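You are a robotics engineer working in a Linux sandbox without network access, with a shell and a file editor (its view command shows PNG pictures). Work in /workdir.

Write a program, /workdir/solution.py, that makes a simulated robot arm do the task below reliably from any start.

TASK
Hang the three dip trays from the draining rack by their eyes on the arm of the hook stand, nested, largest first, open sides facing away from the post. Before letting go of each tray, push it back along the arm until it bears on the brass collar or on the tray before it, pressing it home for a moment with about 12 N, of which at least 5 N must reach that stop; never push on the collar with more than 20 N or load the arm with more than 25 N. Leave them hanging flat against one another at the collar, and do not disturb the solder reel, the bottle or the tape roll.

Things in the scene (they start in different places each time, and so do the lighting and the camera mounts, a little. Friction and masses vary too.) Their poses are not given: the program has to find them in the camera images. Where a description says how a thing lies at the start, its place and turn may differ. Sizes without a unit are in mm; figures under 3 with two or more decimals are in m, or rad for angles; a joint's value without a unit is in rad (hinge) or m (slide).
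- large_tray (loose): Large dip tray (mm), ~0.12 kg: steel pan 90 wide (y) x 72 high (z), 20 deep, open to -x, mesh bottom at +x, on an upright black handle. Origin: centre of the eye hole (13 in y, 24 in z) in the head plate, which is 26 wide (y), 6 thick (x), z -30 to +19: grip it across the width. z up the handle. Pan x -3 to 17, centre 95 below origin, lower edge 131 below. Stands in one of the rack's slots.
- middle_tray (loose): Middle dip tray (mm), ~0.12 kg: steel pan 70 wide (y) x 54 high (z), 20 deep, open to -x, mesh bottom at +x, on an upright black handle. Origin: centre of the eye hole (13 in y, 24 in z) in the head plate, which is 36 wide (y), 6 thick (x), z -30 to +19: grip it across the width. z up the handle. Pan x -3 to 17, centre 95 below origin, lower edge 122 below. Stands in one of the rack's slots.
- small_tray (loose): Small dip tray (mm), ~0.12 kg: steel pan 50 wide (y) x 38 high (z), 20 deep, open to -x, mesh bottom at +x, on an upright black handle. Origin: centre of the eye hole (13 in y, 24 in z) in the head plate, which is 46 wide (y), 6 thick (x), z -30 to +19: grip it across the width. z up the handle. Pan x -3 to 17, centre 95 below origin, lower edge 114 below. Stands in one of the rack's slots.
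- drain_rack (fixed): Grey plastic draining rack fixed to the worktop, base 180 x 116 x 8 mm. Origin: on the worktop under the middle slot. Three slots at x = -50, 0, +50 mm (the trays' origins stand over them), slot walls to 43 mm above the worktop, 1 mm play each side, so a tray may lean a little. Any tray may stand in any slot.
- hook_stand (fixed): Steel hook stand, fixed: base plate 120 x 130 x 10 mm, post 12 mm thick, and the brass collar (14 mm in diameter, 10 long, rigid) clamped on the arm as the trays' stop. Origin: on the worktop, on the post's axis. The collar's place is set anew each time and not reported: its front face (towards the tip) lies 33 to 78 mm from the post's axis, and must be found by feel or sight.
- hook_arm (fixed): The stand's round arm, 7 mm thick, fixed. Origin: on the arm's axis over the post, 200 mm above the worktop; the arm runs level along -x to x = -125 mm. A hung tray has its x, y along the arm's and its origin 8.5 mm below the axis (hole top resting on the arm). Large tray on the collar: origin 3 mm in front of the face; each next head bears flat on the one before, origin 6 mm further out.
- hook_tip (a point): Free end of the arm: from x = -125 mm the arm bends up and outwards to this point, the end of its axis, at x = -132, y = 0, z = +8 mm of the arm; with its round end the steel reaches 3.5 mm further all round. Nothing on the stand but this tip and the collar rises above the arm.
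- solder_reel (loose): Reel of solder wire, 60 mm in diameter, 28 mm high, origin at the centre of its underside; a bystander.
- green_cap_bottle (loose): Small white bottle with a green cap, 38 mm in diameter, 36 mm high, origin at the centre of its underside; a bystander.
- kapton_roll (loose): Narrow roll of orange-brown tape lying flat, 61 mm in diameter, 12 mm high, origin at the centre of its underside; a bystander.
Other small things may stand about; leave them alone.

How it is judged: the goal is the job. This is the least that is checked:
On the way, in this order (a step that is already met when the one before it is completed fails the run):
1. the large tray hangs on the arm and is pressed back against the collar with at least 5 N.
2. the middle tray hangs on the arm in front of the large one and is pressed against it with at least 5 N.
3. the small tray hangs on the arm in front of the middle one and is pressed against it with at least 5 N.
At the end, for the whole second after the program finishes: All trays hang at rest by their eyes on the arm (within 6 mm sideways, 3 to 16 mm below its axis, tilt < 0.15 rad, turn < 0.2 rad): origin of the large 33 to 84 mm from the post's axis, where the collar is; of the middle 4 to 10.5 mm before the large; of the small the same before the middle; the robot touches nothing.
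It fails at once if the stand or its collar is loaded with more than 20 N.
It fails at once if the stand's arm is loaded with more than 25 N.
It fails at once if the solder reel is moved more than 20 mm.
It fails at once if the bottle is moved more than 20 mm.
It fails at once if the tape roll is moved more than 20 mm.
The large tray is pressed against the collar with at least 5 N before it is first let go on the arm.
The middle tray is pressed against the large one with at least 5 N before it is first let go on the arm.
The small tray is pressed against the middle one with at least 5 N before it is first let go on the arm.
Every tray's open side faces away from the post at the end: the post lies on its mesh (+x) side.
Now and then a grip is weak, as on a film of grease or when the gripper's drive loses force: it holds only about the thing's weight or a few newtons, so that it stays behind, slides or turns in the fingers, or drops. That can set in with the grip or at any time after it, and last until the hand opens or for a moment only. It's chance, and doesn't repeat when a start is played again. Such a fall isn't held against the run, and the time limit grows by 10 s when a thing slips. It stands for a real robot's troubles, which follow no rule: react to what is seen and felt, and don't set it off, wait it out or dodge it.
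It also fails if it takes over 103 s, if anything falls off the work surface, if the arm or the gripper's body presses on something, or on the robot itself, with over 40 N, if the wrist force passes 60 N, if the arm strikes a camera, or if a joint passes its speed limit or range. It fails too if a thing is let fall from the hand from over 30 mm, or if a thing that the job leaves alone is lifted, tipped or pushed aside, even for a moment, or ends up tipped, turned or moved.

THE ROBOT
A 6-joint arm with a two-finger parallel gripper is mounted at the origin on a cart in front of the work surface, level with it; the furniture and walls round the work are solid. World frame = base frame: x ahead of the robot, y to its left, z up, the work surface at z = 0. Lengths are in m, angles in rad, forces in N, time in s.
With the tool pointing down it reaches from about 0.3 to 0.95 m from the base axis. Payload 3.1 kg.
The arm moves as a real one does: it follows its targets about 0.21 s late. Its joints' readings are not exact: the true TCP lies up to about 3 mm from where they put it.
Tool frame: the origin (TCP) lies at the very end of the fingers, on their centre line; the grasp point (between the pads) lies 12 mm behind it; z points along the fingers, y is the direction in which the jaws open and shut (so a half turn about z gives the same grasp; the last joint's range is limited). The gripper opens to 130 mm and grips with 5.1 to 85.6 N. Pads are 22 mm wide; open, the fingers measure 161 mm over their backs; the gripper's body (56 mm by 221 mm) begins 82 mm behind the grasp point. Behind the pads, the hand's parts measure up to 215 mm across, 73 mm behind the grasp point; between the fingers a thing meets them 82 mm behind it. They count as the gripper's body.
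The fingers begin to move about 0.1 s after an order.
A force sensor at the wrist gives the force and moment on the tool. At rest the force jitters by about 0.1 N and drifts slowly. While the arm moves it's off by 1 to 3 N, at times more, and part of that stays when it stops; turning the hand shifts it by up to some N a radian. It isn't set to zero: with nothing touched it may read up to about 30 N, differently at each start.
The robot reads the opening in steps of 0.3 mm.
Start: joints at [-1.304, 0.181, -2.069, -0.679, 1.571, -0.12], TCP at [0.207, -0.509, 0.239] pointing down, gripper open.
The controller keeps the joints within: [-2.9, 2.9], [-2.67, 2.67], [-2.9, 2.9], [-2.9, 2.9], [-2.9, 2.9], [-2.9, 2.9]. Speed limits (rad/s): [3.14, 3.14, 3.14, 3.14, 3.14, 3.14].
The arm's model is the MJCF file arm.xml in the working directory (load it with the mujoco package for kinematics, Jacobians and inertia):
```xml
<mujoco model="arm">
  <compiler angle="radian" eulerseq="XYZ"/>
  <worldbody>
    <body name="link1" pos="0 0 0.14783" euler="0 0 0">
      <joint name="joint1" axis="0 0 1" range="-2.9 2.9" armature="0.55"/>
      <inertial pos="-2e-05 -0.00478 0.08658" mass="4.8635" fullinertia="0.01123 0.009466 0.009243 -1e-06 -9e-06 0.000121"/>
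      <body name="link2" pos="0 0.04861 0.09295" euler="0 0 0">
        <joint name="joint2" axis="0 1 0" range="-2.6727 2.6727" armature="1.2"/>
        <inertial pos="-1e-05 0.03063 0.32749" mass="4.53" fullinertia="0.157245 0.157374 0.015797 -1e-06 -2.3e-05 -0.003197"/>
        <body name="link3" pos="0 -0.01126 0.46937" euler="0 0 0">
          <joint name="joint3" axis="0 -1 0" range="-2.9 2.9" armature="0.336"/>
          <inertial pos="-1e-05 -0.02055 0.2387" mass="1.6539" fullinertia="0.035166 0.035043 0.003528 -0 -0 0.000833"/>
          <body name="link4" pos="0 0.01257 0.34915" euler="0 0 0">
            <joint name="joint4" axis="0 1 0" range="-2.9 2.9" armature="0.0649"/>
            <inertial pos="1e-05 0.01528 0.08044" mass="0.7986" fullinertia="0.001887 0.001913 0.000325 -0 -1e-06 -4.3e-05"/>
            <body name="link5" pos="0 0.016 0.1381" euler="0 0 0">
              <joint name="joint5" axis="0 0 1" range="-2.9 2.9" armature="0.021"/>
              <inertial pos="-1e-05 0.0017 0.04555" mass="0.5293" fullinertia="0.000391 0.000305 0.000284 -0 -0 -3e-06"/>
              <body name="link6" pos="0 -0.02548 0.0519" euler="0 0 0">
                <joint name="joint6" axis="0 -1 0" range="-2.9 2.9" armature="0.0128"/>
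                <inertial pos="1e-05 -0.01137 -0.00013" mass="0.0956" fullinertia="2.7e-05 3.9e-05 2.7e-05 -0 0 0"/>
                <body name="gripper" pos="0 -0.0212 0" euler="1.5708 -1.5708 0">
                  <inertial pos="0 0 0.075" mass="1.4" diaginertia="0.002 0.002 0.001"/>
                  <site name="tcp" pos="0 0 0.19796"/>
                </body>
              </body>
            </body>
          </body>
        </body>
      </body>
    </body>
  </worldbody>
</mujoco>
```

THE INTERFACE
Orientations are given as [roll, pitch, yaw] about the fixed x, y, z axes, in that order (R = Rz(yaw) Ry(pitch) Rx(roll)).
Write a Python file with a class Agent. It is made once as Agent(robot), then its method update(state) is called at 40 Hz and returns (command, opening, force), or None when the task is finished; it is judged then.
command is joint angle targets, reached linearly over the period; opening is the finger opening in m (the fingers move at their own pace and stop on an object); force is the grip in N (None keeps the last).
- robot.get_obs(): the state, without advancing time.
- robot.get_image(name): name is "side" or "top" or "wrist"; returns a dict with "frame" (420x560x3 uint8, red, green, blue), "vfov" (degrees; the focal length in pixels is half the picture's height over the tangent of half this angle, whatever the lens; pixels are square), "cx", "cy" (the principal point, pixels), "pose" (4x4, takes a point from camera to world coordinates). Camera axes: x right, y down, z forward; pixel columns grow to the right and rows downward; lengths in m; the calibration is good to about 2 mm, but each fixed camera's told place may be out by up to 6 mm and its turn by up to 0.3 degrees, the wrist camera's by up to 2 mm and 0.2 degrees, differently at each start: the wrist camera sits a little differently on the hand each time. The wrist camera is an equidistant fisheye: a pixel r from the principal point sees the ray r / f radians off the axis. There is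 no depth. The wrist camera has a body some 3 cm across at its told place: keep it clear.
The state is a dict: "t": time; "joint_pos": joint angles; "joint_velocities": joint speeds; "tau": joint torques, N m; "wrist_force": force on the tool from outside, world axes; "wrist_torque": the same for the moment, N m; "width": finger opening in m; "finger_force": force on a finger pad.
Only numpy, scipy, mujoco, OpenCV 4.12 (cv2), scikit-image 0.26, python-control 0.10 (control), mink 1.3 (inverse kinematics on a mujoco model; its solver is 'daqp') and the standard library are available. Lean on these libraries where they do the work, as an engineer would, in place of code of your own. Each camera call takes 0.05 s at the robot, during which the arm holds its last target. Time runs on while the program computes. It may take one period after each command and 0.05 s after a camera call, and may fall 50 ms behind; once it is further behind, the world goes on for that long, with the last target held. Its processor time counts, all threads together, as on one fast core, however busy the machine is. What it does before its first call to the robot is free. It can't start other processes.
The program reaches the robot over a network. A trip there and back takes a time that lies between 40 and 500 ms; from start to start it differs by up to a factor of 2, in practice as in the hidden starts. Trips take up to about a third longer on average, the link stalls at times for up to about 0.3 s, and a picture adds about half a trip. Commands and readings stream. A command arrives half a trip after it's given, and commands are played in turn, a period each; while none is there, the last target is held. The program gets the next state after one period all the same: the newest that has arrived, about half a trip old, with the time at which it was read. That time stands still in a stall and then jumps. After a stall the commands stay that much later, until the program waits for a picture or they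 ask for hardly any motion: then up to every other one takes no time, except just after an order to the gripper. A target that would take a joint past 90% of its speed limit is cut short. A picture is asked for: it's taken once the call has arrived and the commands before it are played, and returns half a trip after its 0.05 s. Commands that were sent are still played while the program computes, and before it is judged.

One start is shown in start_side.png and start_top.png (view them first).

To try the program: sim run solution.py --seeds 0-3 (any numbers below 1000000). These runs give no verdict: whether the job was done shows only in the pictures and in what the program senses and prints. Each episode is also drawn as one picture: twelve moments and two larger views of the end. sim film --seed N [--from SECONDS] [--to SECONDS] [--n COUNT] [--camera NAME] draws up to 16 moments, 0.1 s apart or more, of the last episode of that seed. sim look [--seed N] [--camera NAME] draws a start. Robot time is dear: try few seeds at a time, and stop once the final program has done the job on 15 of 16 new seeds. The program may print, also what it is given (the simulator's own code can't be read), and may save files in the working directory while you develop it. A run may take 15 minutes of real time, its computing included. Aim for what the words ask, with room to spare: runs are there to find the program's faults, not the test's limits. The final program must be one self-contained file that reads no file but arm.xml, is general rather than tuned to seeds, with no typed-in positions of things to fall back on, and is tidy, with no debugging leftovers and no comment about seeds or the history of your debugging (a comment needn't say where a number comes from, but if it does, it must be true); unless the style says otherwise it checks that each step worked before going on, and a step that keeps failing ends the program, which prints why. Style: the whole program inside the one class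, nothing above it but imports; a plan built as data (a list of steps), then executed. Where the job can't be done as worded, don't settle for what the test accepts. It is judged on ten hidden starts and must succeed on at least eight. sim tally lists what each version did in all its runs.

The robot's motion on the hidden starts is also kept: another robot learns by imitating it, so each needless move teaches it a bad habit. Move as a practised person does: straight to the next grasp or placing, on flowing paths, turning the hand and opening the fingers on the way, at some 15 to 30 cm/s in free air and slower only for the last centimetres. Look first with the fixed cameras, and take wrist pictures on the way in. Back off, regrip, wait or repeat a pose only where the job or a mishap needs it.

View /workdir/start_side.png

View /workdir/start_top.png

```bash
cd /workdir; ls -la; cat arm.xml; sim --help; nproc; python -V
```

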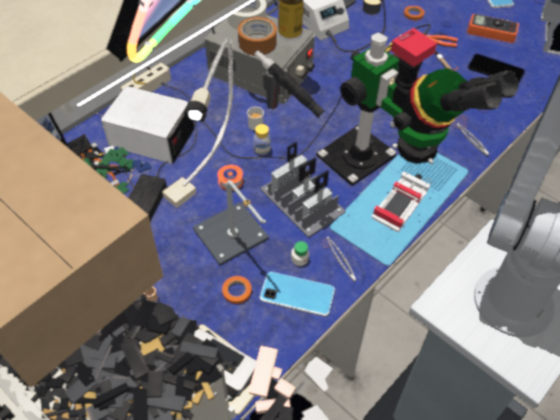

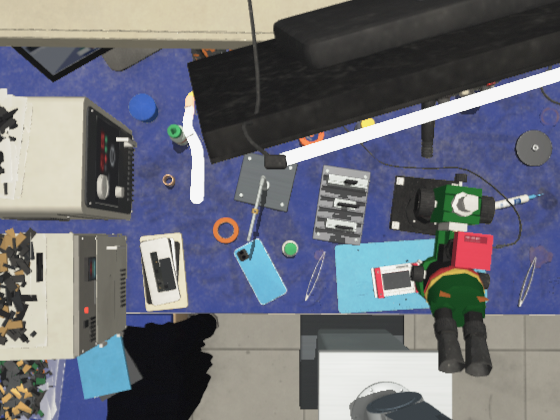

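```text
total 632
drwxr-xr-x  3 agent agent   4096 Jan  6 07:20 .
drwxr-xr-x 23 root  root    4096 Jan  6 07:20 ..
-rw-r--r--  1 agent agent   2080 Jan  1  1970 arm.xml
drwxr-xr-x  2 agent agent   4096 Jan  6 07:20 pics
-rw-r--r--  1 agent agent 326365 Jan  1  1970 start_side.png
-rw-r--r--  1 agent agent 299829 Jan  1  1970 start_top.png
<mujoco model="arm">
  <compiler angle="radian" eulerseq="XYZ"/>
  <worldbody>
    <body name="link1" pos="0 0 0.14783" euler="0 0 0">
      <joint name="joint1" axis="0 0 1" range="-2.9 2.9" armature="0.55"/>
      <inertial pos="-2e-05 -0.00478 0.08658" mass="4.8635" fullinertia="0.01123 0.009466 0.009243 -1e-06 -9e-06 0.000121"/>
      <body name="link2" pos="0 0.04861 0.09295" euler="0 0 0">
        <joint name="joint2" axis="0 1 0" range="-2.6727 2.6727" armature="1.2"/>
        <inertial pos="-1e-05 0.03063 0.32749" mass="4.53" fullinertia="0.157245 0.157374 0.015797 -1e-06 -2.3e-05 -0.003197"/>
        <body name="link3" pos="0 -0.01126 0.46937" euler="0 0 0">
          <joint name="joint3" axis="0 -1 0" range="-2.9 2.9" armature="0.336"/>
          <inertial pos="-1e-05 -0.02055 0.2387" mass="1.6539" fullinertia="0.035166 0.035043 0.003528 -0 -0 0.000833"/>
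          <body name="link4" pos="0 0.01257 0.34915" euler="0 0 0">
            <joint name="joint4" axis="0 1 0" range="-2.9 2.9" armature="0.0649"/>
            <inertial pos="1e-05 0.01528 0.08044" mass="0.7986" fullinertia="0.001887 0.001913 0.000325 -0 -1e-06 -4.3e-05"/>
            <body name="link5" pos="0 0.016 0.1381" euler="0 0 0">
              <joint name="joint5" axis="0 0 1" range="-2.9 2.9" armature="0.021"/>
              <inertial pos="-1e-05 0.0017 0.04555" mass="0.5293" fullinertia="0.000391 0.000305 0.000284 -0 -0 -3e-06"/>
              <body name="link6" pos="0 -0.02548 0.0519" euler="0 0 0">
                <joint name="joint6" axis="0 -1 0" range="-2.9 2.9" armature="0.0128"/>
                <inertial pos="1e-05 -0.01137 -0.00013" mass="0.0956" fullinertia="2.7e-05 3.9e-05 2.7e-05 -0 0 0"/>
                <body name="gripper" pos="0 -0.0212 0" euler="1.5708 -1.5708 0">
                  <inertial pos="0 0 0.075" mass="1.4" diaginertia="0.002 0.002 0.001"/>
                  <site name="tcp" pos="0 0 0.19796"/>
                </body>
              </body>
            </body>
          </body>
        </body>
      </body>
    </body>
  </worldbody>
</mujoco>usage: sim [-h] {run,look,film,tally} ...

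positional arguments:
  {run,look,film,tally}

options:
  -h, --help            show this help message and exit
4
Python 3.13.15
```

```bash
cd /workdir; sim run --help; sim look --help; sim film --help; sim tally; ls pics
cat > probe.py <<'E'
import numpy as np, pickle, time
class Agent:
    def __init__(s, robot):
        s.r=robot
        d={'obs':robot.get_obs()}
        for n in ('side','top','wrist'):
            d[n]=robot.get_image(n)
            print(n,{k:(v if k!='frame' else v.shape) for k,v in d[n].items()})
        print(d['obs'])
        pickle.dump(d,open('/workdir/data/p_%d.pkl'%(time.time()*1000),'wb'))
    def update(s,st): return None
E
mkdir -p data; sim run probe.py --seeds 0-1; ls data pics
```

```text
usage: sim run [-h] [--seeds SEEDS] [--film] program

positional arguments:
  program

options:
  -h, --help     show this help message and exit
  --seeds SEEDS
  --film
usage: sim look [-h] [--seed SEED] [--camera CAMERA]

options:
  -h, --help       show this help message and exit
  --seed SEED
  --camera CAMERA
usage: sim film [-h] [--seed SEED] [--from START] [--to STOP] [--n N]
                [--camera CAMERA]

options:
  -h, --help       show this help message and exit
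  --seed SEED
  --from START
  --to STOP
  --n N
  --camera CAMERA
no runs yet
seed 0: ran (1.99 s)
  peaks (forces smoothed over 0.04 s; joint_speed as a share of its limit): {'wrist_N': 0.32, 'joint_speed': 0.0}
  printed:
    side {'frame': (420, 560, 3), 'vfov': 36.42694608150062, 'cx': 278.2992778319129, 'cy': 194.48363796734867, 'pose': array([[-0.72337238, -0.53036292,  0.44209453, -0.10815046],
           [-0.69038109,  0.56514704, -0.45164452,  0.82596189],
           [-0.01031291, -0.63192087, -0.77496429,  1.16601156],
           [ 0.        ,  0.        ,  0.        ,  1.        ]])}
    top {'frame': (420, 560, 3), 'vfov': 37.81359268575388, 'cx': 290.6877579039104, 'cy': 213.03687417653111, 'pose': array([[ 2.68929474e-03, -9.98438877e-01,  5.57904793e-02,
             4.25142048e-01],
           [-9.99995299e-01, -2.76727389e-03, -1.32050725e-03,
             2.58352081e-01],
           [ 1.47283332e-03, -5.57866658e-02, -9.98441625e-01,
             1.45334101e+00],
           [ 0.00000000e+00,  0.00000000e+00,  0.00000000e+00,
             1.00000000e+00]])}
    wrist {'frame': (420, 560, 3), 'vfov': 65.70646984690485, 'cx': 281.2870829697685, 'cy': 202.8913892563535, 'pose': array([[-0.9261677 , -0.36305038, -0.10201864,  0.23891004],
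           [-0.37710505,  0.88998717,  0.25634863, -0.58213356],
           [-0.00227218,  0.27589357, -0.96118551,  0.41197735],
           [ 0.        ,  0.        ,  0.        ,  1.        ]])}
    {'t': 0.0, 'joint_pos': array([-1.30398032,  0.18484401, -2.07347203, -0.67691506,  1.57154446,
           -0.1200868 ]), 'joint_velocities': array([ 0.00096847,  0.00150029, -0.0055429 ,  0.00057517, -0.00306882,
           -0.00028134]), 'tau': array([-7.71504812e-01, -2.17874591e+01,  1.46395069e+01, -4.39996094e+00,
           -8.83499312e-03,  1.62132897e-02]), 'wrist_force': array([  4.94074569,   9.44751268, -15.82148295]), 'wrist_torque': array([ 0.29918857, -0.02007623,  0.08295142]), 'finger_force': 0.0, 'width': 0.130351}
seed 1: ran (1.87 s)
  peaks (forces smoothed over 0.04 s; joint_speed as a share of its limit): {'wrist_N': 0.32, 'joint_speed': 0.0}
  printed:
    side {'frame': (420, 560, 3), 'vfov': 36.42694608150062, 'cx': 278.2992778319129, 'cy': 194.48363796734867, 'pose': array([[-0.73786642, -0.52829249,  0.42007165, -0.09056816],
           [-0.67493354,  0.58142715, -0.45432058,  0.8309535 ],
           [-0.00422691, -0.61874834, -0.78557789,  1.18921412],
           [ 0.        ,  0.        ,  0.        ,  1.        ]])}
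    top {'frame': (420, 560, 3), 'vfov': 37.81359268575388, 'cx': 290.6877579039104, 'cy': 213.03687417653111, 'pose': array([[-0.01931244, -0.99932603,  0.03121726,  0.42491828],
           [-0.99979595,  0.01911772, -0.00652429,  0.24766149],
           [ 0.00592309, -0.03133689, -0.99949133,  1.44885726],
           [ 0.        ,  0.        ,  0.        ,  1.        ]])}
    wrist {'frame': (420, 560, 3), 'vfov': 65.70646984690485, 'cx': 281.2870829697685, 'cy': 202.8913892563535, 'pose': array([[-0.92616785, -0.36305091, -0.10201539,  0.23890846],
           [-0.37710469,  0.88999017,  0.25633874, -0.58213471],
           [-0.00227132,  0.27588318, -0.96118849,  0.41198162],
           [ 0.        ,  0.        ,  0.        ,  1.        ]])}
    {'t': 0.0, 'joint_pos': array([-1.30397609,  0.18484788, -2.07347793, -0.67691926,  1.57154565,
           -0.12007562]), 'joint_velocities': array([-0.00103071,  0.00290958, -0.00511651,  0.00165805,  0.00249427,
            0.00224117]), 'tau': array([ -0.76272536, -21.84054845,  14.65954464,  -4.39394851,
             0.03590316,   0.03772056]), 'wrist_force': array([ 1.39346397, -9.04124104, -4.08071827]), 'wrist_torque': array([0.03411825, 0.00969104, 0.01178097]), 'finger_force': 0.0, 'width': 0.130351}
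2 run
data:
p_1799220056976.pkl
p_1799220057015.pkl

pics:
```

```bash
cd /workdir; for s in 0 1 2 3 4 5; do sim look --seed $s --camera top; sim look --seed $s --camera side; done; sim look --seed 0 --camera wrist; sim look --seed 0;  ls -la pics .
```

```text
picture: /workdir/pics/look_1.png
picture: /workdir/pics/look_2.png
picture: /workdir/pics/look_3.png
picture: /workdir/pics/look_4.png
picture: /workdir/pics/look_5.png
picture: /workdir/pics/look_6.png
picture: /workdir/pics/look_7.png
picture: /workdir/pics/look_8.png
picture: /workdir/pics/look_9.png
picture: /workdir/pics/look_10.png
picture: /workdir/pics/look_11.png
picture: /workdir/pics/look_12.png
picture: /workdir/pics/look_13.png
picture: /workdir/pics/look_14.png
.:
total 640
drwxr-xr-x  4 agent agent   4096 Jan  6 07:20 .
drwxr-xr-x 23 root  root    4096 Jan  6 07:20 ..
-rw-r--r--  1 agent agent   2080 Jan  1  1970 arm.xml
drwxr-xr-x  2 agent agent   4096 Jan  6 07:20 data
drwxr-xr-x  2 agent agent   4096 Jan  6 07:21 pics
-rw-r--r--  1 agent agent    419 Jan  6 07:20 probe.py
-rw-r--r--  1 agent agent 326365 Jan  1  1970 start_side.png
-rw-r--r--  1 agent agent 299829 Jan  1  1970 start_top.png

pics:
total 4368
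drwxr-xr-x 2 agent agent   4096 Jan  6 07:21 .
drwxr-xr-x 4 agent agent   4096 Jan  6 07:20 ..
-rw-r--r-- 1 agent agent 299294 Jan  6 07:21 look_1.png
-rw-r--r-- 1 agent agent 321937 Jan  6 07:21 look_10.png
-rw-r--r-- 1 agent agent 310752 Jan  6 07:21 look_11.png
-rw-r--r-- 1 agent agent 334198 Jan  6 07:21 look_12.png
-rw-r--r-- 1 agent agent 314807 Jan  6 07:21 look_13.png
-rw-r--r-- 1 agent agent 324976 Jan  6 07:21 look_14.png
-rw-r--r-- 1 agent agent 324976 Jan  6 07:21 look_2.png
-rw-r--r-- 1 agent agent 303051 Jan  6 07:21 look_3.png
-rw-r--r-- 1 agent agent 327480 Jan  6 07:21 look_4.png
-rw-r--r-- 1 agent agent 309108 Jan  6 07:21 look_5.png
-rw-r--r-- 1 agent agent 328518 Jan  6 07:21 look_6.png
-rw-r--r-- 1 agent agent 302841 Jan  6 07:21 look_7.png
-rw-r--r-- 1 agent agent 331997 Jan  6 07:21 look_8.png
-rw-r--r-- 1 agent agent 303980 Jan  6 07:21 look_9.png
```

```bash
cd /workdir; cat > m.py <<'E'
import cv2,numpy as np
top=[cv2.resize(cv2.imread(f'pics/look_{i}.png')[110:310,180:420],None,fx=2.7,fy=2.7,interpolation=cv2.INTER_CUBIC) for i in range(1,13,2)]
side=[cv2.resize(cv2.imread(f'pics/look_{i}.png')[110:310,160:400],None,fx=2.7,fy=2.7,interpolation=cv2.INTER_CUBIC) for i in range(2,13,2)]
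cv2.imwrite('a.png',np.vstack([np.hstack(top[:3]),np.hstack(top[3:])]))
cv2.imwrite('b.png',np.vstack([np.hstack(side[:3]),np.hstack(side[3:])]))
E
python m.py
```

View /workdir/a.png

View /workdir/b.png

View /workdir/pics/look_13.png

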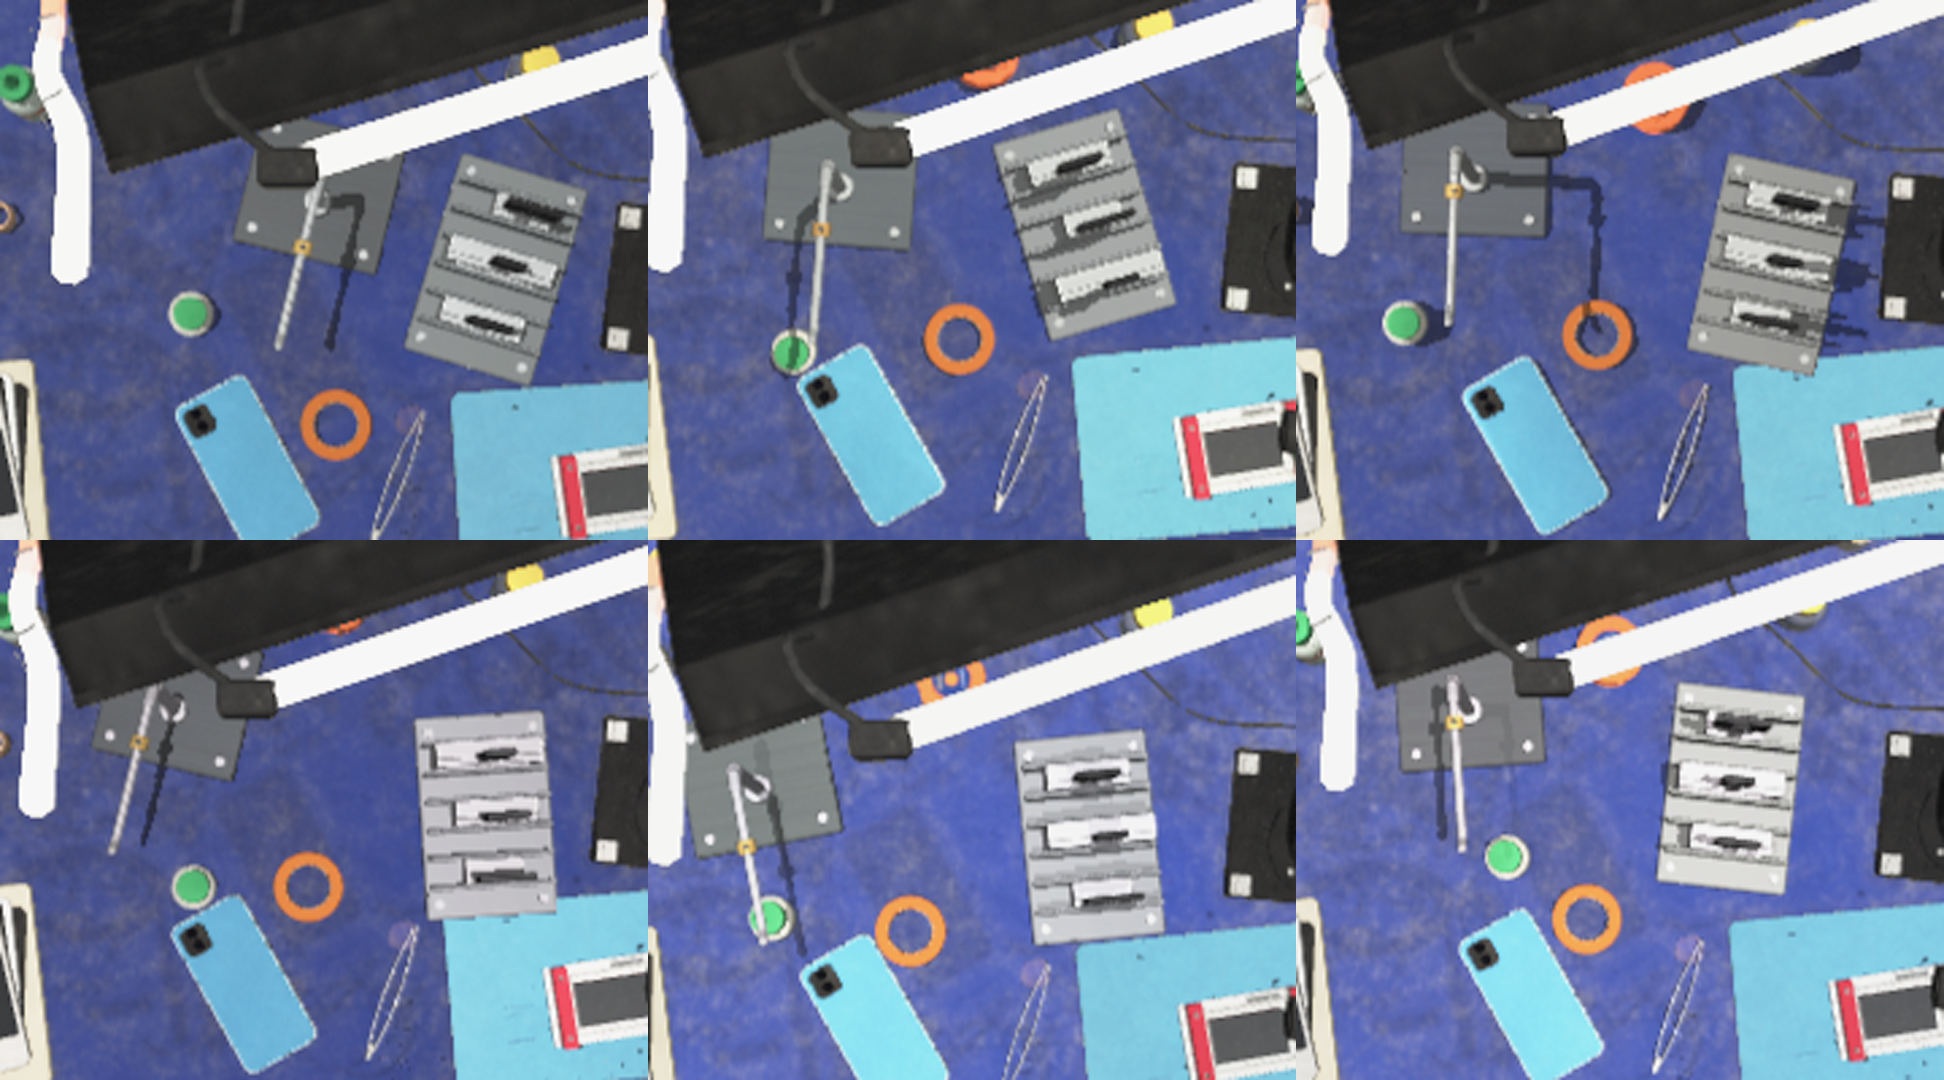

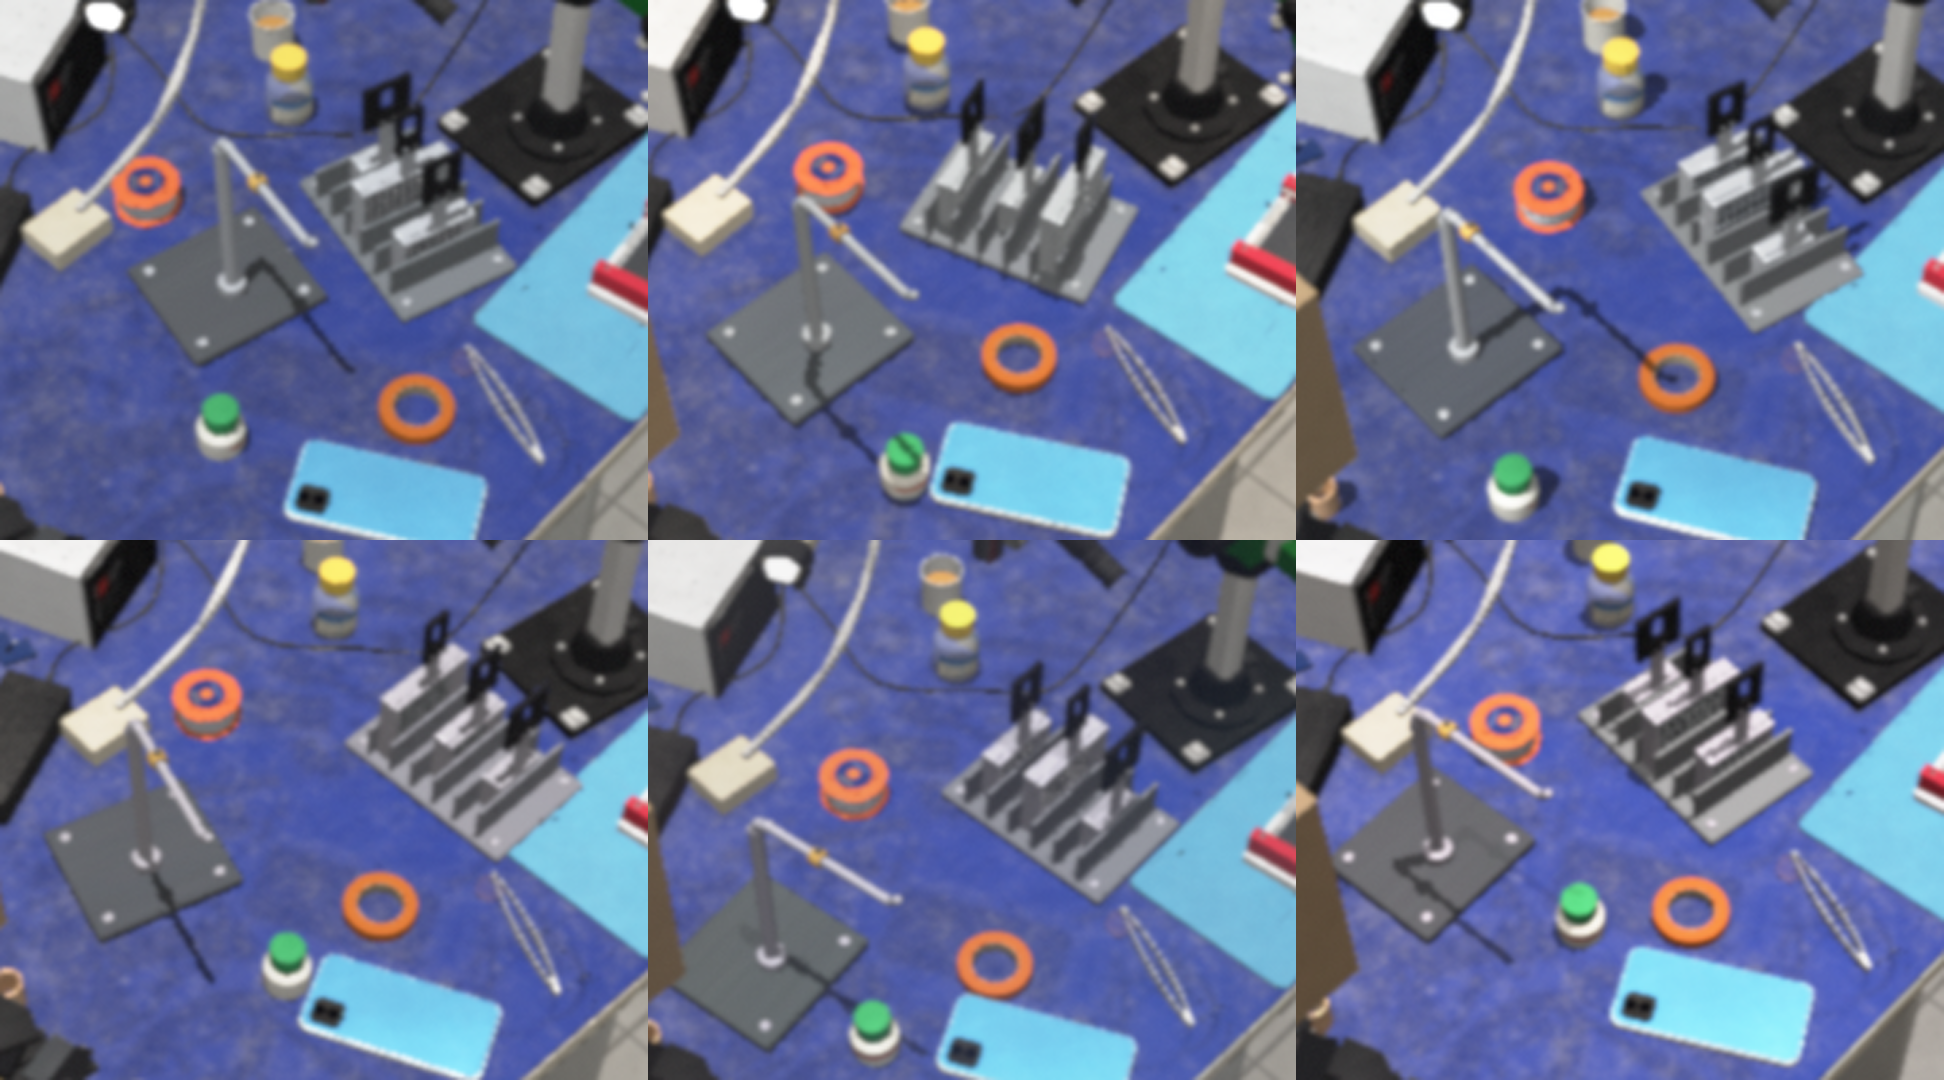

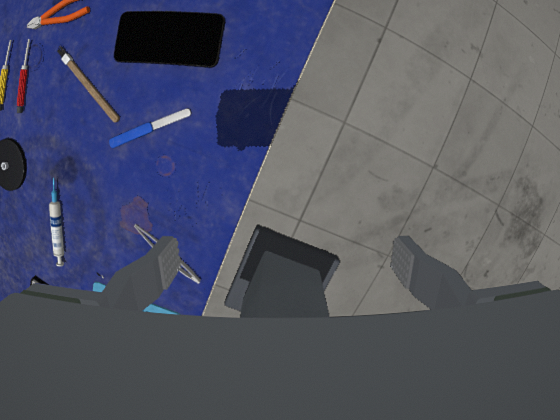

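```bash
cd /workdir; cat > c.py <<'E'
import numpy as np,pickle,glob,mujoco,cv2
np.set_printoptions(precision=4,suppress=True)
m=mujoco.MjModel.from_xml_path('arm.xml');d=mujoco.MjData(m)
def fk(q):
    d.qpos[:]=q;mujoco.mj_kinematics(m,d);T=np.eye(4);T[:3,:3]=d.site_xmat[0].reshape(3,3);T[:3,3]=d.site_xpos[0];return T
def ray(im,u,v):
    f=210/np.tan(np.radians(im['vfov']/2));r=im['pose'][:3,:3]@[(u-im['cx'])/f,(v-im['cy'])/f,1];return im['pose'][:3,3],r/np.linalg.norm(r)
def tri(*rs):
    A=sum(np.eye(3)-np.outer(r,r) for o,r in rs);b=sum((np.eye(3)-np.outer(r,r))@o for o,r in rs);p=np.linalg.solve(A,b)
    return p,max(np.linalg.norm(np.cross(p-o,r)) for o,r in rs)
E
python - <<'E'
from c import *
for f in sorted(glob.glob('data/p_*')):
    D=pickle.load(open(f,'rb'));T=fk(D['obs']['joint_pos']);print(T);print(np.linalg.inv(T)@D['wrist']['pose']);print(D['top']['pose'][:3,3])
    if abs(D['top']['pose'][1,3]-0.25835)<1e-4:
        pickle.dump(D,open('data/s0.pkl','wb'))
        for n in('top','side'): cv2.imwrite(n+'.png',cv2.resize(D[n]['frame'][...,::-1],None,fx=3,fy=3,interpolation=cv2.INTER_CUBIC))
E
MUJOCO_GL=osmesa python -c "
import mujoco;m=mujoco.MjModel.from_xml_path('arm.xml');r=mujoco.Renderer(m);print('ok')" 2>&1 | tail -1
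```

View /workdir/top.png

View /workdir/side.png

```text
[[ 0.3773 -0.9261 -0.0021  0.2071]
 [-0.926  -0.3773  0.0104 -0.5068]
 [-0.0104 -0.002  -0.9999  0.2339]
 [ 0.      0.      0.      1.    ]]
[[-0.0002 -0.964  -0.2658  0.0799]
 [ 1.     -0.0001 -0.0003 -0.0014]
 [ 0.0003 -0.2658  0.964  -0.1789]
 [ 0.      0.      0.      1.    ]]
[0.4249 0.2477 1.4489]
[[ 0.3773 -0.9261 -0.0021  0.2071]
 [-0.926  -0.3773  0.0104 -0.5068]
 [-0.0104 -0.002  -0.9999  0.2339]
 [ 0.      0.      0.      1.    ]]
[[-0.0002 -0.964  -0.2658  0.0799]
 [ 1.     -0.0001 -0.0003 -0.0014]
 [ 0.0003 -0.2658  0.964  -0.1789]
 [ 0.      0.      0.      1.    ]]
[0.4251 0.2584 1.4533]
AttributeError: 'NoneType' object has no attribute 'glGetError'
```

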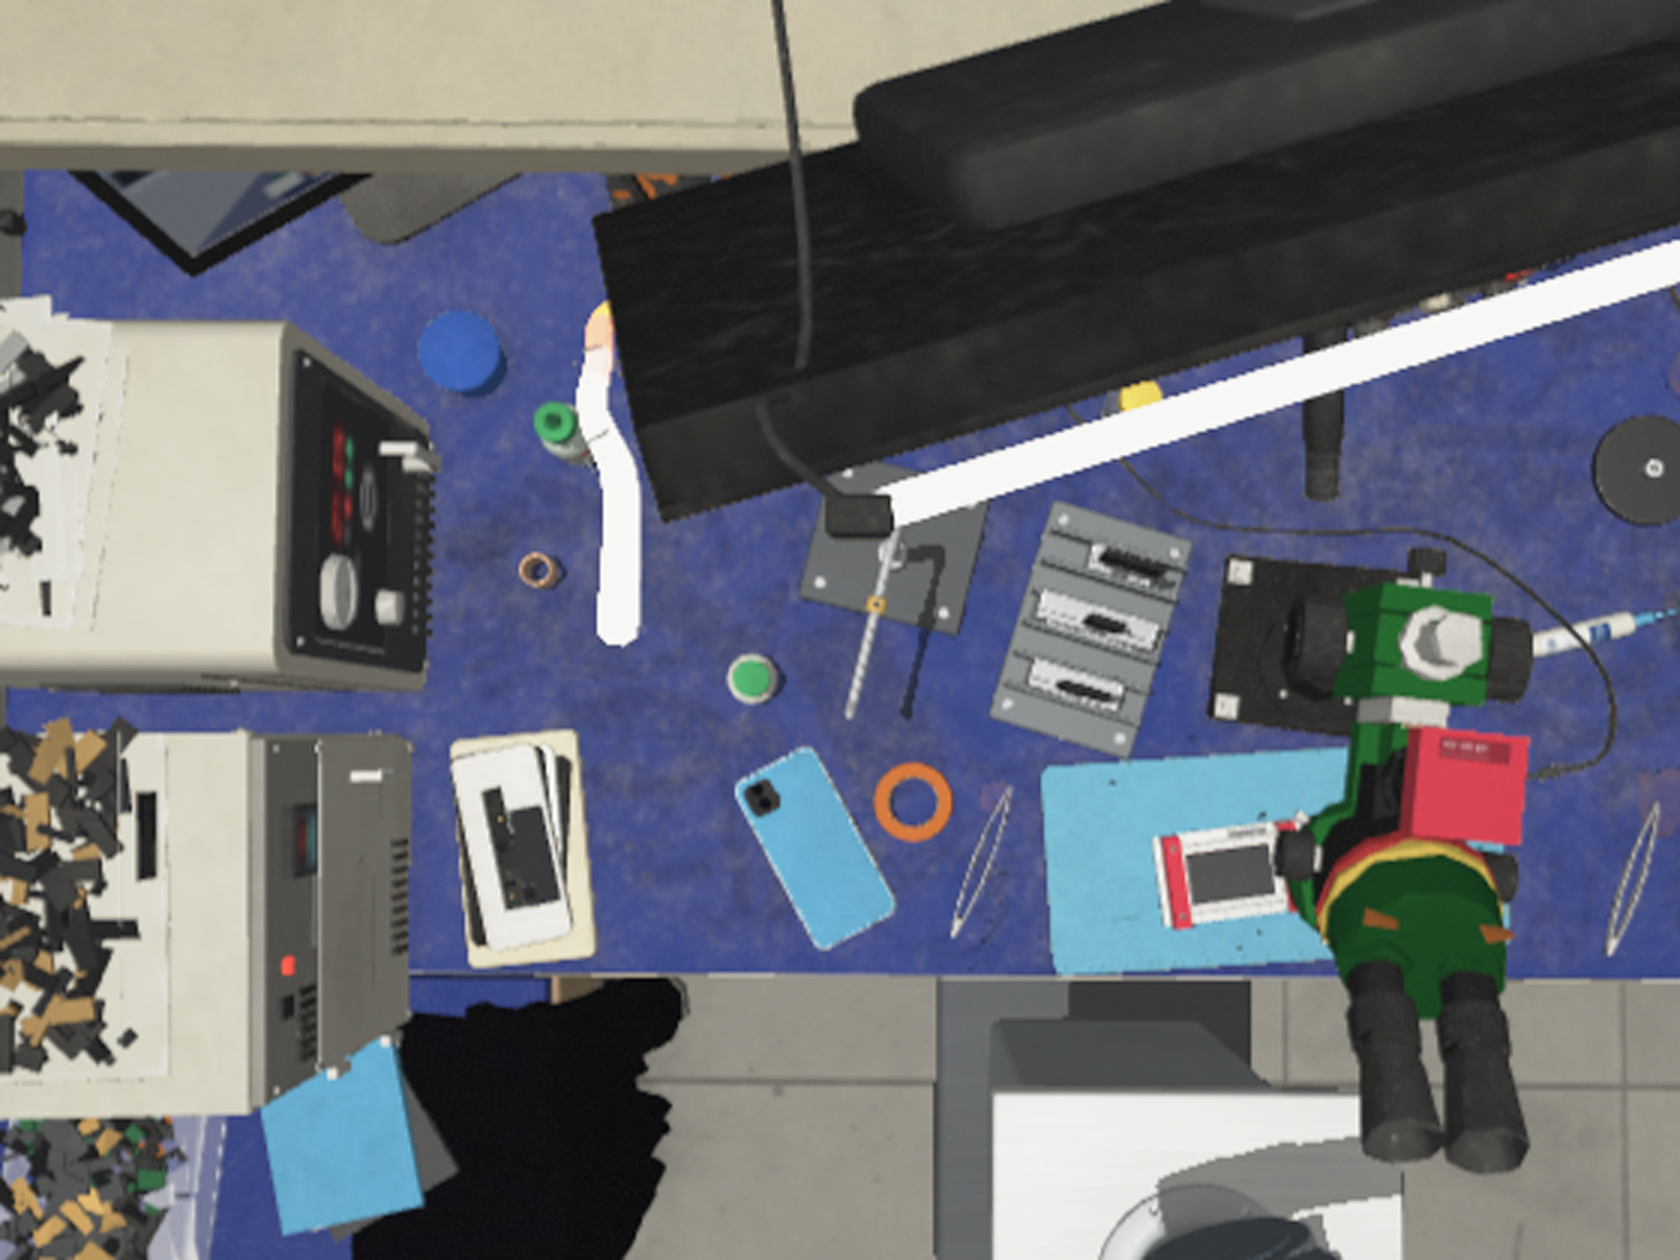

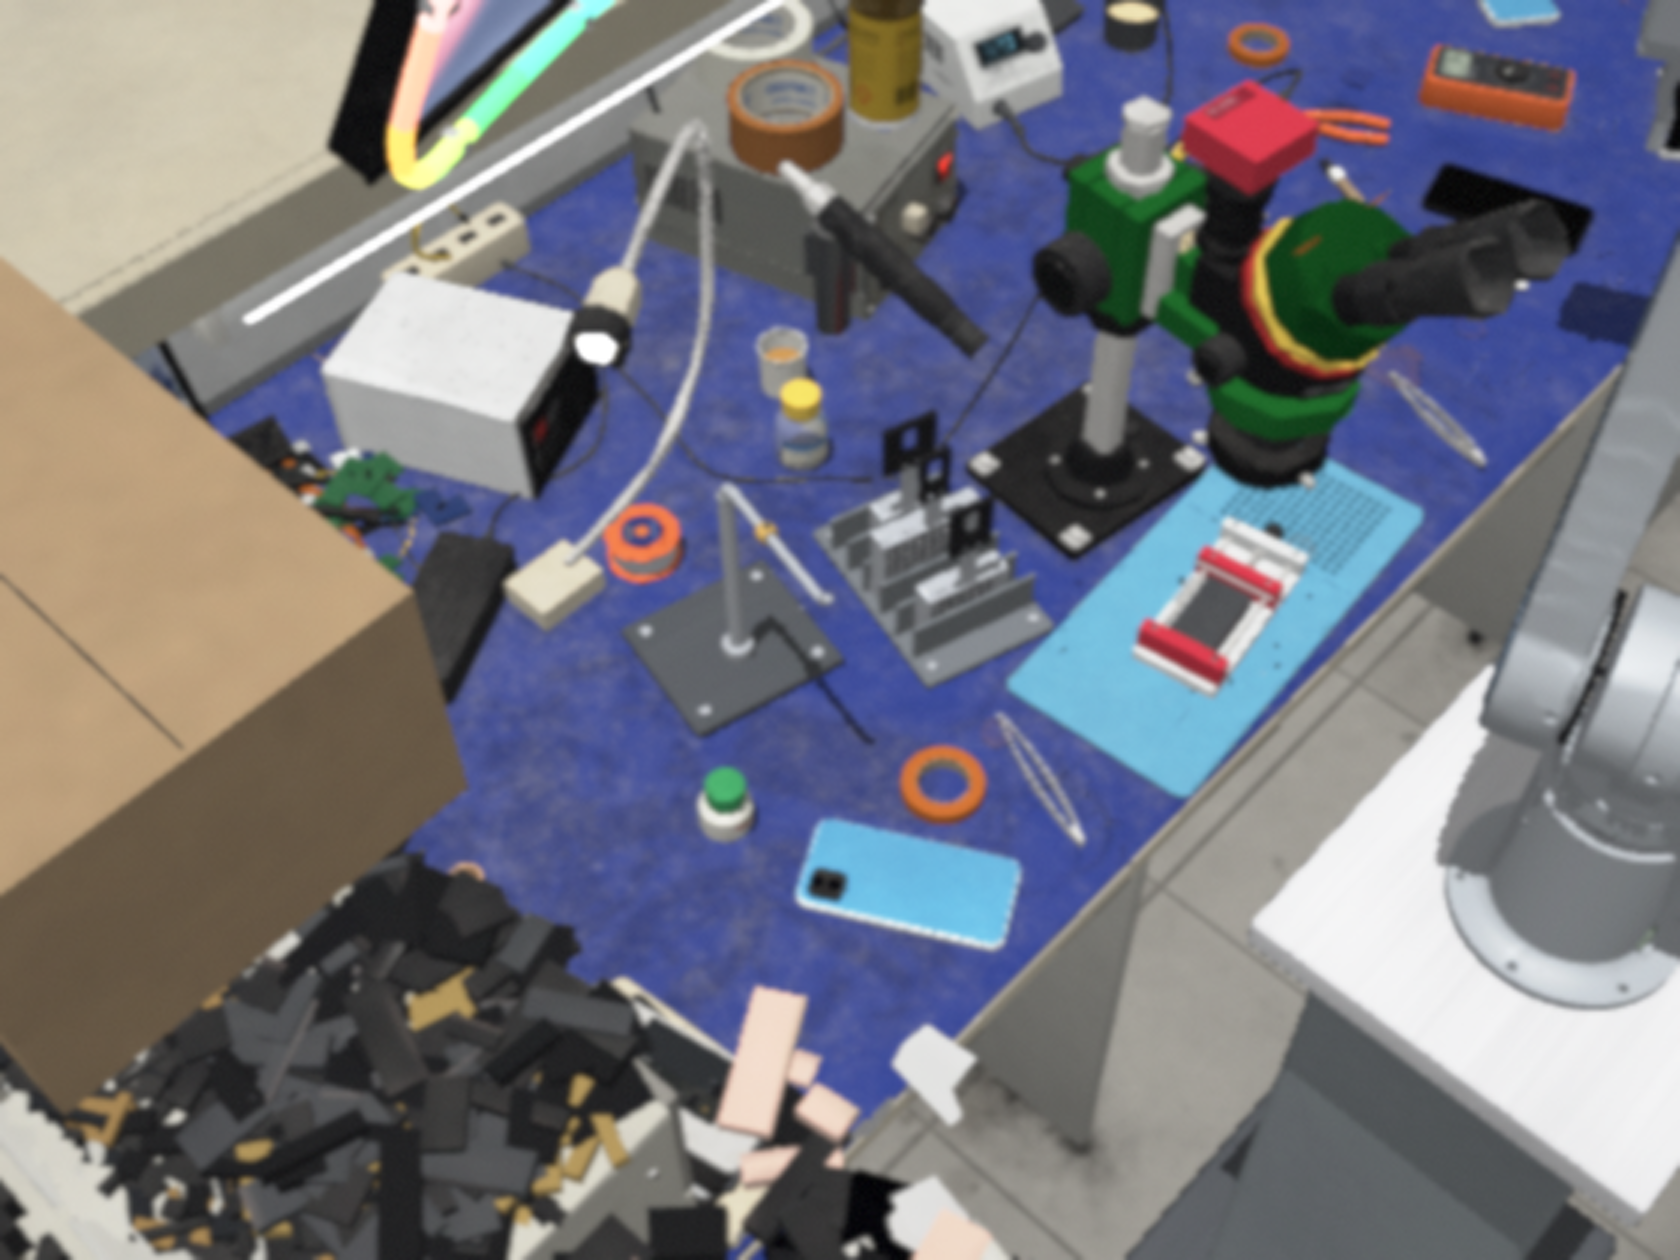

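```bash
cd /workdir; python - <<'E'
from c import *
D=pickle.load(open('data/s0.pkl','rb'))
def t(n,a,b): print(n,*tri(ray(D['top'],(a[0]-1)/3,(a[1]-1)/3),ray(D['side'],(b[0]-1)/3,(b[1]-1)/3)))
t('tip',(850,716),(828,598))
t('collar',(876,603),(766,531))
t('postbase',(892,553),(737,645))
t('micro post top',(1455,640),(1146,108))
t('red top',(1470,790),(1252,118))
t('eyepiece L',(1400,1140),(1490,275))
t('eyepiece R',(1492,1150),(1540,238))
t('knob',(1300,640),(1058,275))
t('knob2',(1285,855),(1215,358))
t('neon corner',(600,310),(410,178))
t('head mid',(1105,622),(935,452))
t('head near',(1088,691),(970,505))
t('head far',(1135,562),(910,420))
t('hotair',(1322,495),(975,345))
t('yellow',(1140,395),(800,392))
for z in (.5,.6,.7,.8,.9):
  for uv in ((665,520),(890,515),(1300,385),(620,640)):
    o,r=ray(D['top'],uv[0]/3,uv[1]/3);print(z,uv,o+r*(z-o[2])/r[2])
E
sim run probe.py --seeds 2-2 >/dev/null; sim film --seed 2 --n 2
```

```text
tip [0.4429 0.2718 0.1939] 0.0008180990362227733
collar [0.5204 0.2534 0.1838] 0.001903628509100278
postbase [ 0.5749  0.2404 -0.0047] 0.0016475084625322295
micro post top [ 0.4869 -0.0901  0.3598] 0.0004969928071932027
red top [ 0.4    -0.0835  0.4002] 0.0010693242622092517
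eyepiece L [ 0.2042 -0.038   0.4149] 0.0009896649195345805
eyepiece R [ 0.1996 -0.0887  0.4139] 0.0002784343640078791
knob [ 0.4943 -0.0222  0.2497] 0.001451047488843976
knob2 [ 0.3533 -0.0079  0.2713] 0.001174877403922828
neon corner [0.6455 0.3946 0.5004] 0.008107796235459434
head mid [0.5108 0.0899 0.1415] 0.0014499454292694483
head near [0.4631 0.1021 0.13  ] 0.00037293837036538264
head far [0.5559 0.0662 0.1254] 0.0009503167011201111
hotair [ 0.6158 -0.085   0.0584] 0.0011567337041861045
yellow [0.6916 0.0502 0.0505] 0.002006622084547036
0.5 (665, 520) [0.5403 0.3651 0.5   ]
0.5 (890, 515) [0.5432 0.2479 0.5   ]
0.5 (1300, 385) [0.6122 0.0335 0.5   ]
0.5 (620, 640) [0.4776 0.3879 0.5   ]
0.6 (665, 520) [0.5282 0.3539 0.6   ]
0.6 (890, 515) [0.5308 0.249  0.6   ]
0.6 (1300, 385) [0.5926 0.0571 0.6   ]
0.6 (620, 640) [0.4721 0.3743 0.6   ]
0.7 (665, 520) [0.5161 0.3427 0.7   ]
0.7 (890, 515) [0.5184 0.2501 0.7   ]
0.7 (1300, 385) [0.573  0.0807 0.7   ]
0.7 (620, 640) [0.4666 0.3607 0.7   ]
0.8 (665, 520) [0.504  0.3315 0.8   ]
0.8 (890, 515) [0.5061 0.2512 0.8   ]
0.8 (1300, 385) [0.5534 0.1043 0.8   ]
0.8 (620, 640) [0.4611 0.3471 0.8   ]
0.9 (665, 520) [0.492  0.3203 0.9   ]
0.9 (890, 515) [0.4937 0.2523 0.9   ]
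0.9 (1300, 385) [0.5337 0.1278 0.9   ]
0.9 (620, 640) [0.4556 0.3335 0.9   ]
picture: /workdir/pics/part_0_2.png
```

View /workdir/pics/part_0_2.png

```bash
cd /workdir; sim look --seed 0 --camera xx; sim film --seed 2 --camera xx;  sim run probe.py --seeds 3 --film | grep -i pict
```

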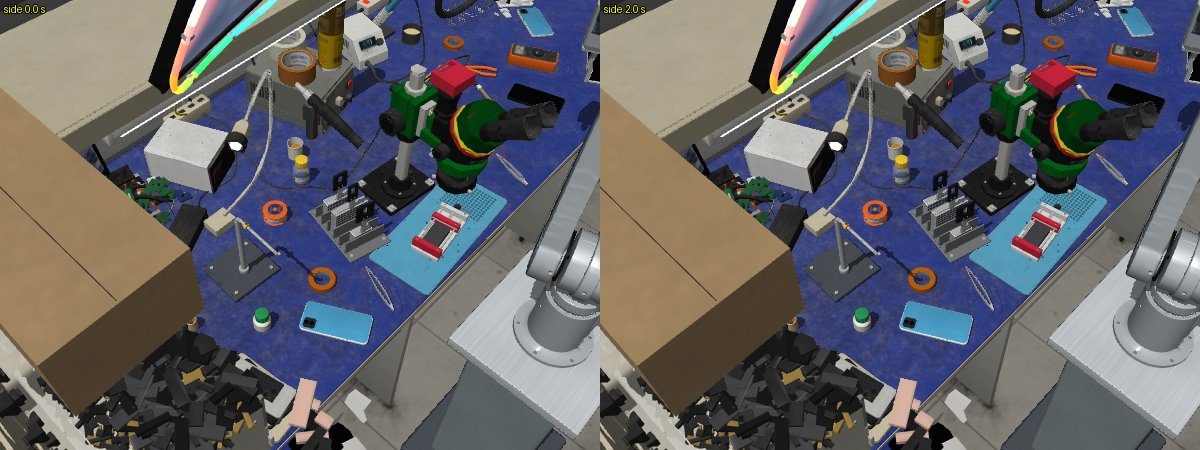

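```text
refused: cameras: side, top, wrist
refused: cameras: side, top, wrist
```

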